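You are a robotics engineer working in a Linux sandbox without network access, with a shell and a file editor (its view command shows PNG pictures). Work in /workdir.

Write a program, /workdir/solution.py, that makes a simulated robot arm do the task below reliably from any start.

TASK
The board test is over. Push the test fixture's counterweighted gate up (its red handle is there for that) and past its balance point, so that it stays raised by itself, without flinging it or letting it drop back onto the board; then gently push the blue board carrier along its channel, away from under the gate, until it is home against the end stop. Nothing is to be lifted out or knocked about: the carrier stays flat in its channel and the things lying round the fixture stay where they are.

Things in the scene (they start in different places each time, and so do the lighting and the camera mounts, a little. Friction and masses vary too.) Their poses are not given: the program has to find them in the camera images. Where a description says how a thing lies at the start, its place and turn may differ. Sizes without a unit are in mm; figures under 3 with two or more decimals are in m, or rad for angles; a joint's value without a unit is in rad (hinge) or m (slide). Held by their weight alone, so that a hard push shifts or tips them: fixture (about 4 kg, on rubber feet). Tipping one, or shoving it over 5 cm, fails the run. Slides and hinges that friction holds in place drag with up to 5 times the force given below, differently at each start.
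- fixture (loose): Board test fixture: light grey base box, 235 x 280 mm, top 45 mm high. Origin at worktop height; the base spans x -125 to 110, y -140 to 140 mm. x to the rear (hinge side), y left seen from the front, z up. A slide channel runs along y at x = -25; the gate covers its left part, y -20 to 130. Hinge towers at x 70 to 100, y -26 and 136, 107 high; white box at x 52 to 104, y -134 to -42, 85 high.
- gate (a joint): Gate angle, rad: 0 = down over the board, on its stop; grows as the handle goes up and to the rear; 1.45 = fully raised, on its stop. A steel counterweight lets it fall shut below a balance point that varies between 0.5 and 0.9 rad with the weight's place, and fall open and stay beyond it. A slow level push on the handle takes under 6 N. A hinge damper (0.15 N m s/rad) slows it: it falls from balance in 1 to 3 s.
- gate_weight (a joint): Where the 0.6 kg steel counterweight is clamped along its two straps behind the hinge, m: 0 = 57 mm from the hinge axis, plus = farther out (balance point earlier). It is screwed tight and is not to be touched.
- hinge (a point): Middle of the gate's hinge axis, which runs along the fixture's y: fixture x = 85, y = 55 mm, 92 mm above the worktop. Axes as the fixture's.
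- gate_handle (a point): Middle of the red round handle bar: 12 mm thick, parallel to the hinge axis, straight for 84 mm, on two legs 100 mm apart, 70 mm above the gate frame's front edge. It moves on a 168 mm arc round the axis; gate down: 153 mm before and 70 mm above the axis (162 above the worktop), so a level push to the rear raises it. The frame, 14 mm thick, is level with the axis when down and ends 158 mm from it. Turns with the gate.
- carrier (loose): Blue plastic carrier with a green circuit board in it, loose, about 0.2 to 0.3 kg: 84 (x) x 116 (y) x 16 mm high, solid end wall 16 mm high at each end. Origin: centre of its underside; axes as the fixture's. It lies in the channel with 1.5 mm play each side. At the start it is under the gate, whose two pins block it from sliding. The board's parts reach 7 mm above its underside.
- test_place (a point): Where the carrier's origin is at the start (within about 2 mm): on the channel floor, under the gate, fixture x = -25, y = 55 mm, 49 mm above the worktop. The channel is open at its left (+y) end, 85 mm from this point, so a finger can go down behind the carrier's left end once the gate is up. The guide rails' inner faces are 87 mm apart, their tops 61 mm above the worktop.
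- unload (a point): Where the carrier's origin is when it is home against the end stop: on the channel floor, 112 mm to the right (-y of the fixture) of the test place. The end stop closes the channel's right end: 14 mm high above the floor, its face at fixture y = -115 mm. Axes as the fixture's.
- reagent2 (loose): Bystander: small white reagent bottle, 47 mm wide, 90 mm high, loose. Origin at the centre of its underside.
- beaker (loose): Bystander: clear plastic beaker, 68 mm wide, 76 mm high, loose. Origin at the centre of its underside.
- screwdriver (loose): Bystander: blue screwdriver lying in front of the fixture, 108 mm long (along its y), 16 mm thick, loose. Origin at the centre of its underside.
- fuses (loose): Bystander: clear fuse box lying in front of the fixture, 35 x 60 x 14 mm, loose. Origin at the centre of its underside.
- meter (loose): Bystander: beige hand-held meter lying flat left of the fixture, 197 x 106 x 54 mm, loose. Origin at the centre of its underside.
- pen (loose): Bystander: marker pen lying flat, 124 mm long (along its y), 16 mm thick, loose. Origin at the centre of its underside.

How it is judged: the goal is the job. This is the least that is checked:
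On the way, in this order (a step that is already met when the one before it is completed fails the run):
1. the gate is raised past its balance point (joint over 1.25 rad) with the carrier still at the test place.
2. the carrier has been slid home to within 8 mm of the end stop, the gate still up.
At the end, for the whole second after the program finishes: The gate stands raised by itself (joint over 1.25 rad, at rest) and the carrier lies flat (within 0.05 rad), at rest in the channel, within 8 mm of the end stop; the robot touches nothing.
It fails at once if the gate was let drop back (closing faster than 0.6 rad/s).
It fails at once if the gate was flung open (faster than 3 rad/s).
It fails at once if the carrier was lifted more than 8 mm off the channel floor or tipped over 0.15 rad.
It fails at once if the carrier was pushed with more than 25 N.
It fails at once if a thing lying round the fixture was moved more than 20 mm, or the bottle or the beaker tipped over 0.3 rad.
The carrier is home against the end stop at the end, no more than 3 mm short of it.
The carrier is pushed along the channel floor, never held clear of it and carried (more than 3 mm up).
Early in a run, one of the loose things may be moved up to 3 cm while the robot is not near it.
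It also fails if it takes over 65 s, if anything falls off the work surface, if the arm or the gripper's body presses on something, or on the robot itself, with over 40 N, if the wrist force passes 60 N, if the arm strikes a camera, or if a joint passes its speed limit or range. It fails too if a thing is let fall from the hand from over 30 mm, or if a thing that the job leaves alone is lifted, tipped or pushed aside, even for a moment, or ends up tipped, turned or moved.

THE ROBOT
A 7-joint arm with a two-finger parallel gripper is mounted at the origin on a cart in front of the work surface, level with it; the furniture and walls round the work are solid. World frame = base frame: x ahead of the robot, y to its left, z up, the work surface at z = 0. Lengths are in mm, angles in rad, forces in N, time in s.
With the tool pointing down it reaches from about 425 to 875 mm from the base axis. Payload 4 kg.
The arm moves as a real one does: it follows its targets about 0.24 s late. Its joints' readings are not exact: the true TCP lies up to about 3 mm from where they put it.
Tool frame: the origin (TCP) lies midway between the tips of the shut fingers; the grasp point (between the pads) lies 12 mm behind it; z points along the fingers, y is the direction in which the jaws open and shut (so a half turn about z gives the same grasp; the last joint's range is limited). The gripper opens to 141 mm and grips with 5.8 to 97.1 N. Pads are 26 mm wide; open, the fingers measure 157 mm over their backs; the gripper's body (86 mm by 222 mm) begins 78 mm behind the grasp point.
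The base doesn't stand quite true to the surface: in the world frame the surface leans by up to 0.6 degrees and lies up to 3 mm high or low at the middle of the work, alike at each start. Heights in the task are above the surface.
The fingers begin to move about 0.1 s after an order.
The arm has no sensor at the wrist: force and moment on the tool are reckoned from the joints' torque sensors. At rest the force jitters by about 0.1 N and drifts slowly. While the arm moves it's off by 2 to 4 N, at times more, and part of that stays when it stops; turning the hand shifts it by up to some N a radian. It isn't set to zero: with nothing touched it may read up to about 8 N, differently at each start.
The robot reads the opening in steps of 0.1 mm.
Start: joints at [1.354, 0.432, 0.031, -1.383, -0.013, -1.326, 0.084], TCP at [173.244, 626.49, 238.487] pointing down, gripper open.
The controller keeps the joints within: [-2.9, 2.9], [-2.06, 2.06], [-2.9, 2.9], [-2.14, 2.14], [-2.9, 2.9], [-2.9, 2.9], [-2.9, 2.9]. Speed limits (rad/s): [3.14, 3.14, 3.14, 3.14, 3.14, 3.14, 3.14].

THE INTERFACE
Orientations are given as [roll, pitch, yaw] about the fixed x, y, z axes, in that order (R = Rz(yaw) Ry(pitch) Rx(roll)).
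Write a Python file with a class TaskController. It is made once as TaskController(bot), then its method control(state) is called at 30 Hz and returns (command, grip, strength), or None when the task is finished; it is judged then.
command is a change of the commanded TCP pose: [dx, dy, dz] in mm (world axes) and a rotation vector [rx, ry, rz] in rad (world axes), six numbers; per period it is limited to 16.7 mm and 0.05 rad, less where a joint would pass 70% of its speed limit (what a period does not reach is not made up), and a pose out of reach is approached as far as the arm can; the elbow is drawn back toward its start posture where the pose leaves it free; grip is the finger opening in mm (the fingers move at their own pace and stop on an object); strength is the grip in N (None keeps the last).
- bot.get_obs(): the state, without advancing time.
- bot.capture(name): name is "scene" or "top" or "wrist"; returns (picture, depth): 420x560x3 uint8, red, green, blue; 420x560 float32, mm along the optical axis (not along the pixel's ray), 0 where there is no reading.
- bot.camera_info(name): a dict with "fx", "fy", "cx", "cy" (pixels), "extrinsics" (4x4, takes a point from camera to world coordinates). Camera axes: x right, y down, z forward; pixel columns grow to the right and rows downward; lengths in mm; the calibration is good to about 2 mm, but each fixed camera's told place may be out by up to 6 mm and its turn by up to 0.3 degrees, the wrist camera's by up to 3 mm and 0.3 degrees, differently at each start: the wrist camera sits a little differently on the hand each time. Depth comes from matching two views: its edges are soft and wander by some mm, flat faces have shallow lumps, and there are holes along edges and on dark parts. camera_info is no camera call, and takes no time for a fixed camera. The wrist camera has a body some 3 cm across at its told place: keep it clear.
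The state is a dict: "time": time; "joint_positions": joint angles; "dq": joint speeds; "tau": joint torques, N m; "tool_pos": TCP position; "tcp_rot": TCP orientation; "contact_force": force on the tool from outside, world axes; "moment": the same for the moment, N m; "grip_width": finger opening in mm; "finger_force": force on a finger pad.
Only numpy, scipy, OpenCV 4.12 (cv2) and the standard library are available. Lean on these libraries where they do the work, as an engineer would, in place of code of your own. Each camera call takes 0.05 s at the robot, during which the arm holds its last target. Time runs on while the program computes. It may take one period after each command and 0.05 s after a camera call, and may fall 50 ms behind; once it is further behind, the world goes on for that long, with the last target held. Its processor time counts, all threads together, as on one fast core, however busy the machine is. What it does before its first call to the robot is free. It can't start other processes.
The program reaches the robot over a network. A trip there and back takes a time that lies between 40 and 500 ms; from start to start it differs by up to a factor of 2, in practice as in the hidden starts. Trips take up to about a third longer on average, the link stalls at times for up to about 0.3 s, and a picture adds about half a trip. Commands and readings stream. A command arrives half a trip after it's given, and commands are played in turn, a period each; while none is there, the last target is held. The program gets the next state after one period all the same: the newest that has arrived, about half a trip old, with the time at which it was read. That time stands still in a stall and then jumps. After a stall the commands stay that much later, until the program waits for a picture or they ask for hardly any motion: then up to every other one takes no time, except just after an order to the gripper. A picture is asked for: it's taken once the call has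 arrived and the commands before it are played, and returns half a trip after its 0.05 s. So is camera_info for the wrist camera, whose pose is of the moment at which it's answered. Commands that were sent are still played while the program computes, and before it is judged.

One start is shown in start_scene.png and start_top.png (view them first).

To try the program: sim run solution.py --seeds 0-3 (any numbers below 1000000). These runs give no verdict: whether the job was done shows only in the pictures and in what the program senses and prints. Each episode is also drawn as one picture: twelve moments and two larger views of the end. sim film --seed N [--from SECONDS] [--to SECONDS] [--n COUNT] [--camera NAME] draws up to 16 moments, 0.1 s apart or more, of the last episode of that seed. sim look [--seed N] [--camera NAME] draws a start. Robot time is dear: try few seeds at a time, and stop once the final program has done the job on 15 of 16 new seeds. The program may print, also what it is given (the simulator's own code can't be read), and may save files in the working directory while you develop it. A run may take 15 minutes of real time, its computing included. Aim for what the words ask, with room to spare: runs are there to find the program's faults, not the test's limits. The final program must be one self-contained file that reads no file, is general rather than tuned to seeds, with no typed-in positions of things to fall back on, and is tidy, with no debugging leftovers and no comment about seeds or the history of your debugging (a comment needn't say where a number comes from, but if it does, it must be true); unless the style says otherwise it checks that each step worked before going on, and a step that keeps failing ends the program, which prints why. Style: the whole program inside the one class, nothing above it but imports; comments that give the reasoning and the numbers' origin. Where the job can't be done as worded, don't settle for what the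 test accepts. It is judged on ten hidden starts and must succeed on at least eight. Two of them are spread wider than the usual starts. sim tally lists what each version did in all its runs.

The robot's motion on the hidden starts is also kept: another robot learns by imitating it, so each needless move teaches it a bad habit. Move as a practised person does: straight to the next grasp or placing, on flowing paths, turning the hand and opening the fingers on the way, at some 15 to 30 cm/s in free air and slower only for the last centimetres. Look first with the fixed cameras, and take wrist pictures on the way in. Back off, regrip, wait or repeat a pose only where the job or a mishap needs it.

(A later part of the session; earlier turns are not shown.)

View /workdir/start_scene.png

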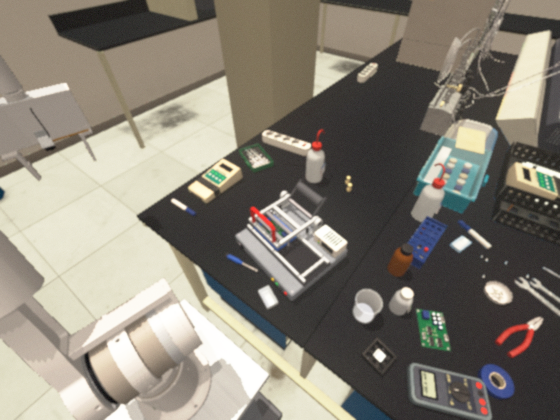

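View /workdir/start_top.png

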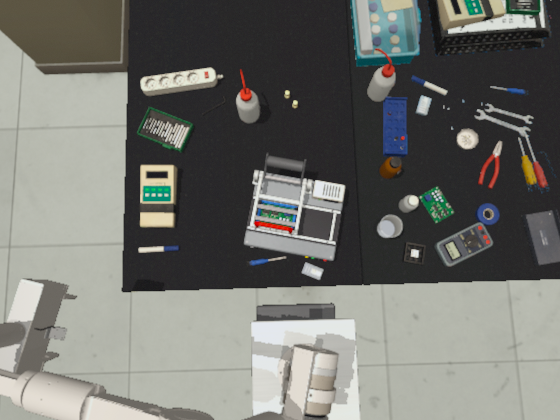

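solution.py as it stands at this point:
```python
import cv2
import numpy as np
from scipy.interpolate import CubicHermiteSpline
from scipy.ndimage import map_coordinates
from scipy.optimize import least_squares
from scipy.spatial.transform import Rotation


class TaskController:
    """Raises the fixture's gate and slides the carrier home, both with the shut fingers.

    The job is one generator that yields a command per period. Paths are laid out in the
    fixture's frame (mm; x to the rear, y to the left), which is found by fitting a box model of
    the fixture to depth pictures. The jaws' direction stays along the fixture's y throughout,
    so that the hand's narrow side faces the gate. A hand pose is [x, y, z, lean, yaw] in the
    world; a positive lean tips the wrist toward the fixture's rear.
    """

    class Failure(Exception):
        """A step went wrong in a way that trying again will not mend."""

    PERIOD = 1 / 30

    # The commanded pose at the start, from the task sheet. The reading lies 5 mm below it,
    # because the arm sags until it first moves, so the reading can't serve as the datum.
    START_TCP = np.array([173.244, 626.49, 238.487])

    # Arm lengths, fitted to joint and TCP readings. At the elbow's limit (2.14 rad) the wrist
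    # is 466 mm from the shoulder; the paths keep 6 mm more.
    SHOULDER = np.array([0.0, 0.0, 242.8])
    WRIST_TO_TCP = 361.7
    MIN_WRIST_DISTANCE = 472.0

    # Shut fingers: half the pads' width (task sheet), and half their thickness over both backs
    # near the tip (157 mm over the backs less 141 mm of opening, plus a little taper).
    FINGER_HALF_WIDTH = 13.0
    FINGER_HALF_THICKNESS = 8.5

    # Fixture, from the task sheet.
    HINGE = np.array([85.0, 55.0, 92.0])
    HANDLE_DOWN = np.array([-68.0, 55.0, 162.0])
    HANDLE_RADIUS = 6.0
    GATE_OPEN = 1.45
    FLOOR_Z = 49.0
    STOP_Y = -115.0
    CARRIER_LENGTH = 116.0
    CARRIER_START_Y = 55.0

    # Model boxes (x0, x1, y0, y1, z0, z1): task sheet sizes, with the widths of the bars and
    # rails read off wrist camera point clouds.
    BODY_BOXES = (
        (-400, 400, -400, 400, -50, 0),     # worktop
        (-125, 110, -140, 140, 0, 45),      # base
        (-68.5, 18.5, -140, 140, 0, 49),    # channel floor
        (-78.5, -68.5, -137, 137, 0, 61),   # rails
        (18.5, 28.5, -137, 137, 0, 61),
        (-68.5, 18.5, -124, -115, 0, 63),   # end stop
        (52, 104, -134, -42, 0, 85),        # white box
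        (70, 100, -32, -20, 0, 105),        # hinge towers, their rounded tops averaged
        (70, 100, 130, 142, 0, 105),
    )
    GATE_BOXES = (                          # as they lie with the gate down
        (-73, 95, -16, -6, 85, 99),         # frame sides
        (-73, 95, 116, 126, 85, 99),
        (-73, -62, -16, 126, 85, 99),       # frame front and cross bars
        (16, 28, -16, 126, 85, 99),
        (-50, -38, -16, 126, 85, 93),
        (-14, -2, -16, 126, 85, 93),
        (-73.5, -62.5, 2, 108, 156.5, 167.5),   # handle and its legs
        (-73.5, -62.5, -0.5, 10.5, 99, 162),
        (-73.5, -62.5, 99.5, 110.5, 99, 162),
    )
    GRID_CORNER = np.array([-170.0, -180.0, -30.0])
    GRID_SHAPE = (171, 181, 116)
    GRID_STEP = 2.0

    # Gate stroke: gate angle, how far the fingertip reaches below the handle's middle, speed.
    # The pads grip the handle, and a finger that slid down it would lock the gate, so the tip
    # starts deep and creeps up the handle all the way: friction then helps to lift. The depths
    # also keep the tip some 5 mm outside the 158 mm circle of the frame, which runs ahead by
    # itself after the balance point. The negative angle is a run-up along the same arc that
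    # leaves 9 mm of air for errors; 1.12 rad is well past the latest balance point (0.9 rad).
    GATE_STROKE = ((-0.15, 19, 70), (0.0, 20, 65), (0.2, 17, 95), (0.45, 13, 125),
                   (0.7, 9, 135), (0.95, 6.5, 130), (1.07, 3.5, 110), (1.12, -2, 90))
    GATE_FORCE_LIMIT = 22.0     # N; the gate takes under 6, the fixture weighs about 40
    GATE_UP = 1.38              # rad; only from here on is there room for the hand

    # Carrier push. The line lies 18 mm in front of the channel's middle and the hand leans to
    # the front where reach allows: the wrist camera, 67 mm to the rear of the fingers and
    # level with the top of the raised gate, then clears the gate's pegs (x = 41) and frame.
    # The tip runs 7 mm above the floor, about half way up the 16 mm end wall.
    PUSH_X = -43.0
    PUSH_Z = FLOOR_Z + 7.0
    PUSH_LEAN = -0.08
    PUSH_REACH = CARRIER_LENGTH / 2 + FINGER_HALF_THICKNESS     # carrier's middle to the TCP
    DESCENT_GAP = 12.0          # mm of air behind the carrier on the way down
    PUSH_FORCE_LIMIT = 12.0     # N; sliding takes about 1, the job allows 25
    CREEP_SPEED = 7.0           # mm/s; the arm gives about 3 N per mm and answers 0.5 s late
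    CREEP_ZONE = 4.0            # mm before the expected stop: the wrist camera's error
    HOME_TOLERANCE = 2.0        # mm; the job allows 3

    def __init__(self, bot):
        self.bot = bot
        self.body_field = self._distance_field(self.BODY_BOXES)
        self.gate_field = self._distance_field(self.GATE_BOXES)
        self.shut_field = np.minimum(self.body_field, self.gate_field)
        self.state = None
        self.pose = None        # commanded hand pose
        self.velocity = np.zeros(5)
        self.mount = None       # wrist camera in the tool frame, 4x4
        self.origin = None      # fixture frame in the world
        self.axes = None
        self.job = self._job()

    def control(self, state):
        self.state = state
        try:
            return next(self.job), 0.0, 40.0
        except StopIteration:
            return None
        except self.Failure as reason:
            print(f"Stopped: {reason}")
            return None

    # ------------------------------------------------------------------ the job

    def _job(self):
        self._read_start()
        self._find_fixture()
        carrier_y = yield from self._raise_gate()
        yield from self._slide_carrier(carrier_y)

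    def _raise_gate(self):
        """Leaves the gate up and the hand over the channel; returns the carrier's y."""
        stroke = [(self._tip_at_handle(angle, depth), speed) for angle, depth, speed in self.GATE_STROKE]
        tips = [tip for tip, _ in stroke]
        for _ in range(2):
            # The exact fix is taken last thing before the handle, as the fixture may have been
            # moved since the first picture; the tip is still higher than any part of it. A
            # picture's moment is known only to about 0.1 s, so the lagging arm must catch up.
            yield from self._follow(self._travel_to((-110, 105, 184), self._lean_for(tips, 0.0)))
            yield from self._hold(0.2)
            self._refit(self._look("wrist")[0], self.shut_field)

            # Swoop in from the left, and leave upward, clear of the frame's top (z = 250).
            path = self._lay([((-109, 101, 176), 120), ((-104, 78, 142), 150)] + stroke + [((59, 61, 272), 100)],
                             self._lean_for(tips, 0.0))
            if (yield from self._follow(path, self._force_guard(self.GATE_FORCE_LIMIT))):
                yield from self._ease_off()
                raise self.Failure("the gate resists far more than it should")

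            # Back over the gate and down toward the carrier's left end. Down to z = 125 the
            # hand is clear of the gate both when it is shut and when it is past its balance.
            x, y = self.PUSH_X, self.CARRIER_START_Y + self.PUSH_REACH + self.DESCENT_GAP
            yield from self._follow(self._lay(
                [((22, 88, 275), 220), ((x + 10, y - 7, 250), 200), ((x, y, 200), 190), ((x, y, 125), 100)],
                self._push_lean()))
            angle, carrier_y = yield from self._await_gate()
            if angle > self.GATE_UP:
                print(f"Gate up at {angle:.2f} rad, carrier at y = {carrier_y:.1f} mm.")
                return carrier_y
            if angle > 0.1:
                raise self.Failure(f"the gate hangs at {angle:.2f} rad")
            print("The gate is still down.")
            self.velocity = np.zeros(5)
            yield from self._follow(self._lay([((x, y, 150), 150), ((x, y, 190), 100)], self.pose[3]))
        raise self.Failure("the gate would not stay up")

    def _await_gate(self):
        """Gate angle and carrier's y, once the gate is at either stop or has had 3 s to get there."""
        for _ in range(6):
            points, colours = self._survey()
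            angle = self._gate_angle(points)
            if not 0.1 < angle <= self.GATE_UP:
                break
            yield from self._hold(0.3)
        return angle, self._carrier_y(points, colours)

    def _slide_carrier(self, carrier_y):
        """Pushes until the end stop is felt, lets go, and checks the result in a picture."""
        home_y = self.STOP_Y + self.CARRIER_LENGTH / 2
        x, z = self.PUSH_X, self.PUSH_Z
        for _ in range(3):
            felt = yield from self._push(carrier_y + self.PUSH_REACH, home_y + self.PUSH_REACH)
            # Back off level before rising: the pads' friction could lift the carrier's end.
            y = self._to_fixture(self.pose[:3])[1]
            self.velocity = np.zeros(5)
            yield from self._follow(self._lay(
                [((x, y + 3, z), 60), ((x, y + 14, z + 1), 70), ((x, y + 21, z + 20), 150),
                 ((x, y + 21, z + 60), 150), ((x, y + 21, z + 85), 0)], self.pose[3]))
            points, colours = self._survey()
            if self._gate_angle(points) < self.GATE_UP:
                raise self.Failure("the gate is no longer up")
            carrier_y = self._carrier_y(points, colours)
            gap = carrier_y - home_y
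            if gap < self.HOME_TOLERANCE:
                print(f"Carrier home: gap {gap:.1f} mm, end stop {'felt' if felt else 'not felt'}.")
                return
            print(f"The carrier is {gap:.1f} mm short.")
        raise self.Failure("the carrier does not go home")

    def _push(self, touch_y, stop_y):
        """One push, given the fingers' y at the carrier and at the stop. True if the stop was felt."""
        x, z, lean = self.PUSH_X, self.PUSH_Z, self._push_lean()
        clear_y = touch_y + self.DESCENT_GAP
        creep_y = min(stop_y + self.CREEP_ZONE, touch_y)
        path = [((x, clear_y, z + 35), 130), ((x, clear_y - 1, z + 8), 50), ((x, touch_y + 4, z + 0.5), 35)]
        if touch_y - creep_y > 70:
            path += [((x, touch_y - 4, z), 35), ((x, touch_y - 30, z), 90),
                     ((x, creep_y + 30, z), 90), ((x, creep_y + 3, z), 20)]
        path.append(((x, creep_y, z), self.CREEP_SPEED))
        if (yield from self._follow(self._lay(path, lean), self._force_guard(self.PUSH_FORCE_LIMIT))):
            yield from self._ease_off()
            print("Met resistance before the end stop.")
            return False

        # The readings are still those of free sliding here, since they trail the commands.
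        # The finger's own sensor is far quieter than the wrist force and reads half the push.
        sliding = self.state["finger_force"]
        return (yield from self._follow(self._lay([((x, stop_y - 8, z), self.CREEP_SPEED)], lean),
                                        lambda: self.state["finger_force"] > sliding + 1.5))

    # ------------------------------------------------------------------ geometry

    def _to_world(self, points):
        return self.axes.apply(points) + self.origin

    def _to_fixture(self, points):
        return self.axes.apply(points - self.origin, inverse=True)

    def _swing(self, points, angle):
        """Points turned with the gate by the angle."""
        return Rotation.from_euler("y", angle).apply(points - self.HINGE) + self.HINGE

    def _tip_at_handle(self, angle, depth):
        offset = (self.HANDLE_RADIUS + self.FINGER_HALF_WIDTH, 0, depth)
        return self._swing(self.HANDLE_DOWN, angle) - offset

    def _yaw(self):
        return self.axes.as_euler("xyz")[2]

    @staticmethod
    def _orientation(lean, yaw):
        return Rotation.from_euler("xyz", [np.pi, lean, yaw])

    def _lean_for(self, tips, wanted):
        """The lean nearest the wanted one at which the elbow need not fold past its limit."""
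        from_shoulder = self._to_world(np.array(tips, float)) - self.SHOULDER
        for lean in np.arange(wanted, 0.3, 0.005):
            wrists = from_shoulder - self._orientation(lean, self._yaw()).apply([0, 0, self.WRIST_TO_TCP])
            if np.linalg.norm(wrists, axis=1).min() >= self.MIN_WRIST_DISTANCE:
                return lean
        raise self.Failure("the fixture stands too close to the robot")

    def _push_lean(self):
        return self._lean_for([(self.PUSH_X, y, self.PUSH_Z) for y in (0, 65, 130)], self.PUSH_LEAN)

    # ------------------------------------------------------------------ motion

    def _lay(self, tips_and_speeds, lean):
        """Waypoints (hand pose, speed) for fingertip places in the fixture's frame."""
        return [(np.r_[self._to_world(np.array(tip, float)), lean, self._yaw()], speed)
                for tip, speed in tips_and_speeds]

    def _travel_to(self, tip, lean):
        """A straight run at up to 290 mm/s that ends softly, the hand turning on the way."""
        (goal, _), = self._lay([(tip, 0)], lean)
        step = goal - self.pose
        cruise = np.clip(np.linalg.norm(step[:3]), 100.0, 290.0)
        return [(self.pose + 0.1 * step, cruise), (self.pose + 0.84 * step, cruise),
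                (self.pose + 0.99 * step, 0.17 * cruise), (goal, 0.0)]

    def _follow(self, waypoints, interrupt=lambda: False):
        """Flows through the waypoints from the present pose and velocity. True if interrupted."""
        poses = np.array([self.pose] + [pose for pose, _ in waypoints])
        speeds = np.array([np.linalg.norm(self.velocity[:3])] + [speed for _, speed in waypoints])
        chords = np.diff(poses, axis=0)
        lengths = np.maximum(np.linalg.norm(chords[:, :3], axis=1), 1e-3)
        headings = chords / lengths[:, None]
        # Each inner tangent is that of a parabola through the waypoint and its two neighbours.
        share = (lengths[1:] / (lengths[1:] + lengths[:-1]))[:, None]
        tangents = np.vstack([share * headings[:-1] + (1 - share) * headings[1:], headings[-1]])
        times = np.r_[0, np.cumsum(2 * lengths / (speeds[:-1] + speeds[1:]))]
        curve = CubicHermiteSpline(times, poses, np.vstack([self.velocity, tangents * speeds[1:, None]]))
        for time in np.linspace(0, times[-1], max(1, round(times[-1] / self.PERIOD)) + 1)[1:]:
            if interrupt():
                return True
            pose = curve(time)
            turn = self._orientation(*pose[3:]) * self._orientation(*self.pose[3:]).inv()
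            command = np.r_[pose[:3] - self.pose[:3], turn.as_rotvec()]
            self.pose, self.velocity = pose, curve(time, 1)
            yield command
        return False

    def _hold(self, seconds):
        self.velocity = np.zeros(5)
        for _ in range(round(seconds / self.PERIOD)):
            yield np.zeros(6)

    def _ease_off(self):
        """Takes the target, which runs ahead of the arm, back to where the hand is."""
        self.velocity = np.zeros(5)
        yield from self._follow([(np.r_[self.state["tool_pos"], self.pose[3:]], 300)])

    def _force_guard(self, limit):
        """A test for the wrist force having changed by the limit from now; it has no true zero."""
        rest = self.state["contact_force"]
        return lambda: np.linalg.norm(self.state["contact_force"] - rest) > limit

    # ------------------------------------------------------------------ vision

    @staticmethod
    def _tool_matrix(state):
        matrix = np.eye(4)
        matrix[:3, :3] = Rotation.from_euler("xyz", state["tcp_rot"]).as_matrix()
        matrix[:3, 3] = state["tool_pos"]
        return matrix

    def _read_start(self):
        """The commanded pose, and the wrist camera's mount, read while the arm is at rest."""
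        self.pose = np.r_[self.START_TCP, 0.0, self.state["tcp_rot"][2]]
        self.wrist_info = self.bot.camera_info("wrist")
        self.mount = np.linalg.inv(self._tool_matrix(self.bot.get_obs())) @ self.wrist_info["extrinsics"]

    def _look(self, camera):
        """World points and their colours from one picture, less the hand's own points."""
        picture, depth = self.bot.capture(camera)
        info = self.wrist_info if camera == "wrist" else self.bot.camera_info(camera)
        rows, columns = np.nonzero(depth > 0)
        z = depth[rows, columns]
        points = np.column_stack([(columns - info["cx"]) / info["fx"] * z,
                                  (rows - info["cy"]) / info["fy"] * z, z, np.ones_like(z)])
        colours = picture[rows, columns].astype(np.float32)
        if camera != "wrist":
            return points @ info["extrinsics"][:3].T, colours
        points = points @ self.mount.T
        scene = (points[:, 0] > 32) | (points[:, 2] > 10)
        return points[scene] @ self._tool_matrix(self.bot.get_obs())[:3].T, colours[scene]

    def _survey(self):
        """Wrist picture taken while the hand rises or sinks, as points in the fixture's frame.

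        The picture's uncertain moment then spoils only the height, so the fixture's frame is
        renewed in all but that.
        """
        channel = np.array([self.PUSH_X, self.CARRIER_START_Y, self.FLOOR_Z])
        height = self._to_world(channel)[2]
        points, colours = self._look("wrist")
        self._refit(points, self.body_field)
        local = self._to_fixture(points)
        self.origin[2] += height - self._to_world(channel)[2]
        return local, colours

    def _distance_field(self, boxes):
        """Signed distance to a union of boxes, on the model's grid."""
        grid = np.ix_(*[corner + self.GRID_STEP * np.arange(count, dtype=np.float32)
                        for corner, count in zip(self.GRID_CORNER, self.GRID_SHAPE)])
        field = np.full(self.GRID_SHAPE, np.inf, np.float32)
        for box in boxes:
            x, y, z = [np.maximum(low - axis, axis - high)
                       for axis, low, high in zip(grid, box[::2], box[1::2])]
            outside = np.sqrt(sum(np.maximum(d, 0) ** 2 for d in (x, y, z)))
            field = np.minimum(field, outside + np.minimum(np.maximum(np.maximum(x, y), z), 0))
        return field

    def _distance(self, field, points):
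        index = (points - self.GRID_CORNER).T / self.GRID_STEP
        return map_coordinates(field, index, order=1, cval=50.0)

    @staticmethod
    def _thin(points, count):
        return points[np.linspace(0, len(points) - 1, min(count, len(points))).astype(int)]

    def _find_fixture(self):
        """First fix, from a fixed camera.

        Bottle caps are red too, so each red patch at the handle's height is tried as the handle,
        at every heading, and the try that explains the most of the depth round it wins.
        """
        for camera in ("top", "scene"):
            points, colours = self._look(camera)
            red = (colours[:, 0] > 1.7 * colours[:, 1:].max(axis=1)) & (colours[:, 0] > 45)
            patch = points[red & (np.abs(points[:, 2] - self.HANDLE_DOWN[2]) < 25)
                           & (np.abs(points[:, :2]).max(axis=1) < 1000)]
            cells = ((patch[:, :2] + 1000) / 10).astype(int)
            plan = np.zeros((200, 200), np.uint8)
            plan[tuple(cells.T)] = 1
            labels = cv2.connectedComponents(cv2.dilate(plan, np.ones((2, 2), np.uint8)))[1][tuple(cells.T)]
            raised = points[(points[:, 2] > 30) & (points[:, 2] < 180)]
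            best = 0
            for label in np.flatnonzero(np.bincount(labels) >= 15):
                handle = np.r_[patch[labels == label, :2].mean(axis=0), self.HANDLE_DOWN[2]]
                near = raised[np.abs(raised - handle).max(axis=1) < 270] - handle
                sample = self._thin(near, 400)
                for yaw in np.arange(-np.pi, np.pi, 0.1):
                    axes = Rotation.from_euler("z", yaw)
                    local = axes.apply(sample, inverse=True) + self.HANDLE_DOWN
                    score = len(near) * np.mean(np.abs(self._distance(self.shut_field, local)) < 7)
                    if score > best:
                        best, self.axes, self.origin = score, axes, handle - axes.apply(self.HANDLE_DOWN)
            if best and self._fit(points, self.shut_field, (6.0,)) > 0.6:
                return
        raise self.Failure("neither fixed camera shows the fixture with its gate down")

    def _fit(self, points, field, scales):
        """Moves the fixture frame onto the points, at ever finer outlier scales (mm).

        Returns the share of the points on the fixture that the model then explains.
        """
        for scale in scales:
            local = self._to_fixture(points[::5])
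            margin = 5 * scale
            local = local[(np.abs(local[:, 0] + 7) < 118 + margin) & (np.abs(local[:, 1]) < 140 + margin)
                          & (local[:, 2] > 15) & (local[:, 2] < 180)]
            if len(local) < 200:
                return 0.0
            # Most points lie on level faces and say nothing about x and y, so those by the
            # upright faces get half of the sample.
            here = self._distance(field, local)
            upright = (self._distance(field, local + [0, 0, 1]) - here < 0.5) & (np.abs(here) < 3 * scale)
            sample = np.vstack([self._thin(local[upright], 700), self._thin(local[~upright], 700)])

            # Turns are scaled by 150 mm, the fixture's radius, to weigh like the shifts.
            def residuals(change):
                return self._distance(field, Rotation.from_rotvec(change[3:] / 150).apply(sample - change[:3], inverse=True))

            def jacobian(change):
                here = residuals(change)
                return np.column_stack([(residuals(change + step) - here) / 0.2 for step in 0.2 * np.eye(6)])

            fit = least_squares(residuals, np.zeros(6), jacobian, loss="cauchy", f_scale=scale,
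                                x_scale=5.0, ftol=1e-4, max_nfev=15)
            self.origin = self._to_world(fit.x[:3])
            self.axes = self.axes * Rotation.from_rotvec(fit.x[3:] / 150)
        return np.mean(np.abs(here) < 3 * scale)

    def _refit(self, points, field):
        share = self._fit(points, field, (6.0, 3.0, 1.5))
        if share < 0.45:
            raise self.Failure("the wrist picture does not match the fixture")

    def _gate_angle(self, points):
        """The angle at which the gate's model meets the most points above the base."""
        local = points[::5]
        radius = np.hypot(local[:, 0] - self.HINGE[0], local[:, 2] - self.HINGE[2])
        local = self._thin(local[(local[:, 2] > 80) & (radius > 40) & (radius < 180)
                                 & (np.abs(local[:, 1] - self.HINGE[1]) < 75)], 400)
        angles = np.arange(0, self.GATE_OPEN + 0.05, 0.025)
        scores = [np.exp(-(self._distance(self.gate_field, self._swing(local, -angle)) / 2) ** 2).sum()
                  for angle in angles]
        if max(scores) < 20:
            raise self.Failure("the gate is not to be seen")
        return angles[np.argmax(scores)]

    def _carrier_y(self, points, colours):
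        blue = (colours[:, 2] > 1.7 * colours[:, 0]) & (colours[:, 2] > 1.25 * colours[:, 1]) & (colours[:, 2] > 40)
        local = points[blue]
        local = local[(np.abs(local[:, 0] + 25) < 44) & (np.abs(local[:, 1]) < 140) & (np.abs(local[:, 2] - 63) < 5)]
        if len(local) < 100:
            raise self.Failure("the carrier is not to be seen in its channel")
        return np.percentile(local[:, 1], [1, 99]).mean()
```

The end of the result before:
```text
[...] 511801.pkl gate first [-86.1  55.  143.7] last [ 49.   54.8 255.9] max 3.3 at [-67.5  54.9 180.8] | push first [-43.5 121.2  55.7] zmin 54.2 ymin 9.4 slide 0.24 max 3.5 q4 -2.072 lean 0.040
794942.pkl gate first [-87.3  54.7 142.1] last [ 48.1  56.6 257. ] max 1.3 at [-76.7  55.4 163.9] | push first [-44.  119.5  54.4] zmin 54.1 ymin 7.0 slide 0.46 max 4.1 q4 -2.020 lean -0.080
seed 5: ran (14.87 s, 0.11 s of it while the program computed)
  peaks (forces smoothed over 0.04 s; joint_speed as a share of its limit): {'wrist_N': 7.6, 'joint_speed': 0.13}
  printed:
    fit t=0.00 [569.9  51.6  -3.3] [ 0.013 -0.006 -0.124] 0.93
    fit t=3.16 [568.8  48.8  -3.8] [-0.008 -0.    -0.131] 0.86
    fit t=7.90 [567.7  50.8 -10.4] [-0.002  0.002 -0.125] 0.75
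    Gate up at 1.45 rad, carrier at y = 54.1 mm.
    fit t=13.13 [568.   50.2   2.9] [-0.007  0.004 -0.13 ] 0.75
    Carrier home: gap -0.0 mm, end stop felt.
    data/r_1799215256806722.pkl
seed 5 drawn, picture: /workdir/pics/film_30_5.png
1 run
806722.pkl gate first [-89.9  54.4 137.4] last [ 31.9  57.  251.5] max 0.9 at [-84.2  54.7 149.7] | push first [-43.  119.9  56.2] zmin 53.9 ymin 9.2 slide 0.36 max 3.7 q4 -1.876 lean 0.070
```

```bash
cd /workdir; python3 - <<'E'
s=open('solution.py').read()
def R(a,b):
    global s
    assert a in s,a
    s=s.replace(a,b)
R('''    # The commanded pose at the start, from the task sheet. The reading lies 5 mm below it,
    # because the arm sags until it first moves, so the reading can't serve as the datum.''','''    # The commanded TCP at the start, from the task sheet. Until the arm first moves it hangs
    # 5 mm below that, so the reading can't serve as the datum for the commands.''')
R('''At the elbow's limit (2.14 rad) the wrist
    # is 466 mm from the shoulder; the paths keep 6 mm more.''','''At the elbow's limit (2.14 rad) the wrist
    # is about 466 mm from the shoulder, which matters because the fixture stands close by.''')
R("MIN_WRIST_DISTANCE = 472.0","MIN_WRIST_DISTANCE = 467.0")
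R('''    # The tip runs 7 mm above the floor, about half way up the 16 mm end wall.''','''    # The tip runs half way up the 16 mm end wall.''')
R("FLOOR_Z + 7.0","FLOOR_Z + 8.0")
R('''    PUSH_LEAN = -0.08
''','''    PUSH_LEAN = -0.08
    MAX_PUSH_LEAN = 0.11        # rad to the rear; any more and the camera meets the frame (x = 59)
''')
R("the arm gives about 3 N per mm and answers 0.5 s late","the arm yields at about 2 N/mm and answers 0.5 s late")
R("HOME_TOLERANCE = 2.0 ","HOME_TOLERANCE = 2.5 ")
R("def _lean_for(self, tips, wanted):","def _lean_for(self, tips, wanted=0.0, most=0.3):")
R("np.arange(wanted, 0.3, 0.005)","np.arange(wanted, most, 0.005)")
s=s.replace("self._lean_for(tips, 0.0)","self._lean_for(tips)")
R('''        return self._lean_for([(self.PUSH_X, y, self.PUSH_Z) for y in (0, 65, 130)], self.PUSH_LEAN)''','''        line = [(self.PUSH_X, y, self.PUSH_Z) for y in (5, 70, 135)]
        return self._lean_for(line, self.PUSH_LEAN, self.MAX_PUSH_LEAN)''')
R('''            path = self._lay([((-109, 101, 176), 120), ((-104, 78, 142), 150)] + stroke + [((59, 61, 272), 100)],
                             self._lean_for(tips))
''','''            swoop = [((-109, 101, 176), 120), ((-104, 78, 142), 150)]
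            path = self._lay(swoop + stroke + [((59, 61, 272), 100)], self._lean_for(tips))
''')
R('''                return self._distance(field, Rotation.from_rotvec(change[3:] / 150).apply(sample - change[:3], inverse=True))
''','''                turn = Rotation.from_rotvec(change[3:] / 150)
                return self._distance(field, turn.apply(sample - change[:3], inverse=True))
''')
R('''                here = residuals(change)
                return np.column_stack([(residuals(change + step) - here) / 0.2 for step in 0.2 * np.eye(6)])''','''                base = residuals(change)
                return np.column_stack([residuals(change + 0.2 * step) - base for step in np.eye(6)]) / 0.2''')
R("return np.mean(np.abs(here) < 3 * scale)","return np.mean(np.abs(self._distance(field, self._to_fixture(on_fixture))) < 3 * scale)")
R('''        for scale in scales:
            local = self._to_fixture(points[::5])
            margin = 5 * scale
            local = local[(np.abs(local[:, 0] + 7) < 118 + margin) & (np.abs(local[:, 1]) < 140 + margin)
                          & (local[:, 2] > 15) & (local[:, 2] < 180)]
''','''        points = points[::5]
        for scale in scales:
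            local = self._to_fixture(points)
            margin = 5 * scale
            over_base = ((local > [-125 - margin, -140 - margin, 15])
                         & (local < [110 + margin, 140 + margin, 180])).all(axis=1)
            local = local[over_base]
''')
R("self._to_fixture(on_fixture)","self._to_fixture(points[over_base])")
R('''        share = self._fit(points, field, (6.0, 3.0, 1.5))
        if share < 0.45:''','''        """Exact fix from a wrist picture. A true fit explains 0.7 to 0.9 of the points."""
        if self._fit(points, field, (6.0, 3.0, 1.5)) < 0.4:''')
R('''        blue = (colours[:, 2] > 1.7 * colours[:, 0]) & (colours[:, 2] > 1.25 * colours[:, 1]) & (colours[:, 2] > 40)
        local = points[blue]
        local = local[(np.abs(local[:, 0] + 25) < 44) & (np.abs(local[:, 1]) < 140) & (np.abs(local[:, 2] - 63) < 5)]
        if len(local) < 100:
            raise self.Failure("the carrier is not to be seen in its channel")
        return np.percentile(local[:, 1], [1, 99]).mean()''','''        """The middle between the ends of the blue rim, whose top is at z = 65 in the channel."""
        red, green, blue = colours.T
        rim = points[(blue > 1.7 * red) & (blue > 1.25 * green) & (blue > 40)]
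        rim = rim[((rim > [-69, -140, 58]) & (rim < [19, 140, 68])).all(axis=1)]
        if len(rim) < 100:
            raise self.Failure("the carrier is not to be seen in its channel")
        return np.percentile(rim[:, 1], [1, 99]).mean()''')
R('''        points = points @ self.mount.T
''','''        # In the tool frame the hand lies behind the TCP (z < 0) and reaches to x = 27.
        points = points @ self.mount.T
''')
R('''            return next(self.job), 0.0, 40.0''','''            # The fingers shut on the way out and stay shut, firmly enough to act as one.
            return next(self.job), 0.0, 40.0''')
R('''        local = points[::5]
        radius = np.hypot(local[:, 0] - self.HINGE[0], local[:, 2] - self.HINGE[2])
        local = self._thin(local[(local[:, 2] > 80) & (radius > 40) & (radius < 180)
                                 & (np.abs(local[:, 1] - self.HINGE[1]) < 75)], 400)''','''        x, y, z = (points[::5] - self.HINGE).T
        radius = np.hypot(x, z)
        swept = self._thin(points[::5][(z > -12) & (radius > 40) & (radius < 180) & (np.abs(y) < 75)], 400)''')
R("self._swing(local, -angle)","self._swing(swept, -angle)")
R("meets the most points above the base.","meets the most points in the space it sweeps.")
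open('solution.py','w').write(s)
E
cat solution.py dbg_tail.py > dev.py; cat dev.py - > stress.py <<'E'
    n1=0;n2=0
    def _lay(s,t,lean):
        if len(t)==11 and s.n1==0:
            s.n1=1; t=[((-115,100,150),100),((-115,100,272),150),((59,61,272),100)]
        return super()._lay(t,lean)
    def _push(s,a,b):
        s.n2+=1
        return (yield from super()._push(a,b+(16 if s.n2==1 else 0)))
E
sim run stress.py --seeds 7 --film; awk 'length>115' solution.py
```

```text
seed 7: ran (26.12 s, 0.4 s of it while the program computed)
  peaks (forces smoothed over 0.04 s; joint_speed as a share of its limit): {'wrist_N': 8.12, 'joint_speed': 0.21}
  printed:
    fit t=0.00 [475.3 204.    0.6] [-0.    -0.017 -0.155] 0.93
    fit t=2.18 [467.4 201.8  -3.7] [-0.007  0.003 -0.165] 0.86
    fit t=7.16 [467.3 203.2 -16.6] [-0.003  0.007 -0.153] 0.53
    The gate is still down.
    fit t=9.22 [466.1 202.6  -3.4] [-0.007  0.003 -0.157] 0.86
    fit t=13.87 [468.1 202.8 -15.9] [-0.005  0.002 -0.156] 0.71
    Gate up at 1.45 rad, carrier at y = 56.1 mm.
    fit t=19.63 [467.9 203.7   5. ] [-0.008  0.005 -0.155] 0.68
    The carrier is 9.8 mm short.
    fit t=24.32 [468.2 204.3   4.5] [-0.008  0.006 -0.158] 0.69
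    Carrier home: gap -0.1 mm, end stop felt.
    data/r_1799215354371620.pkl
seed 7 drawn, picture: /workdir/pics/film_31_7.png
1 run
```

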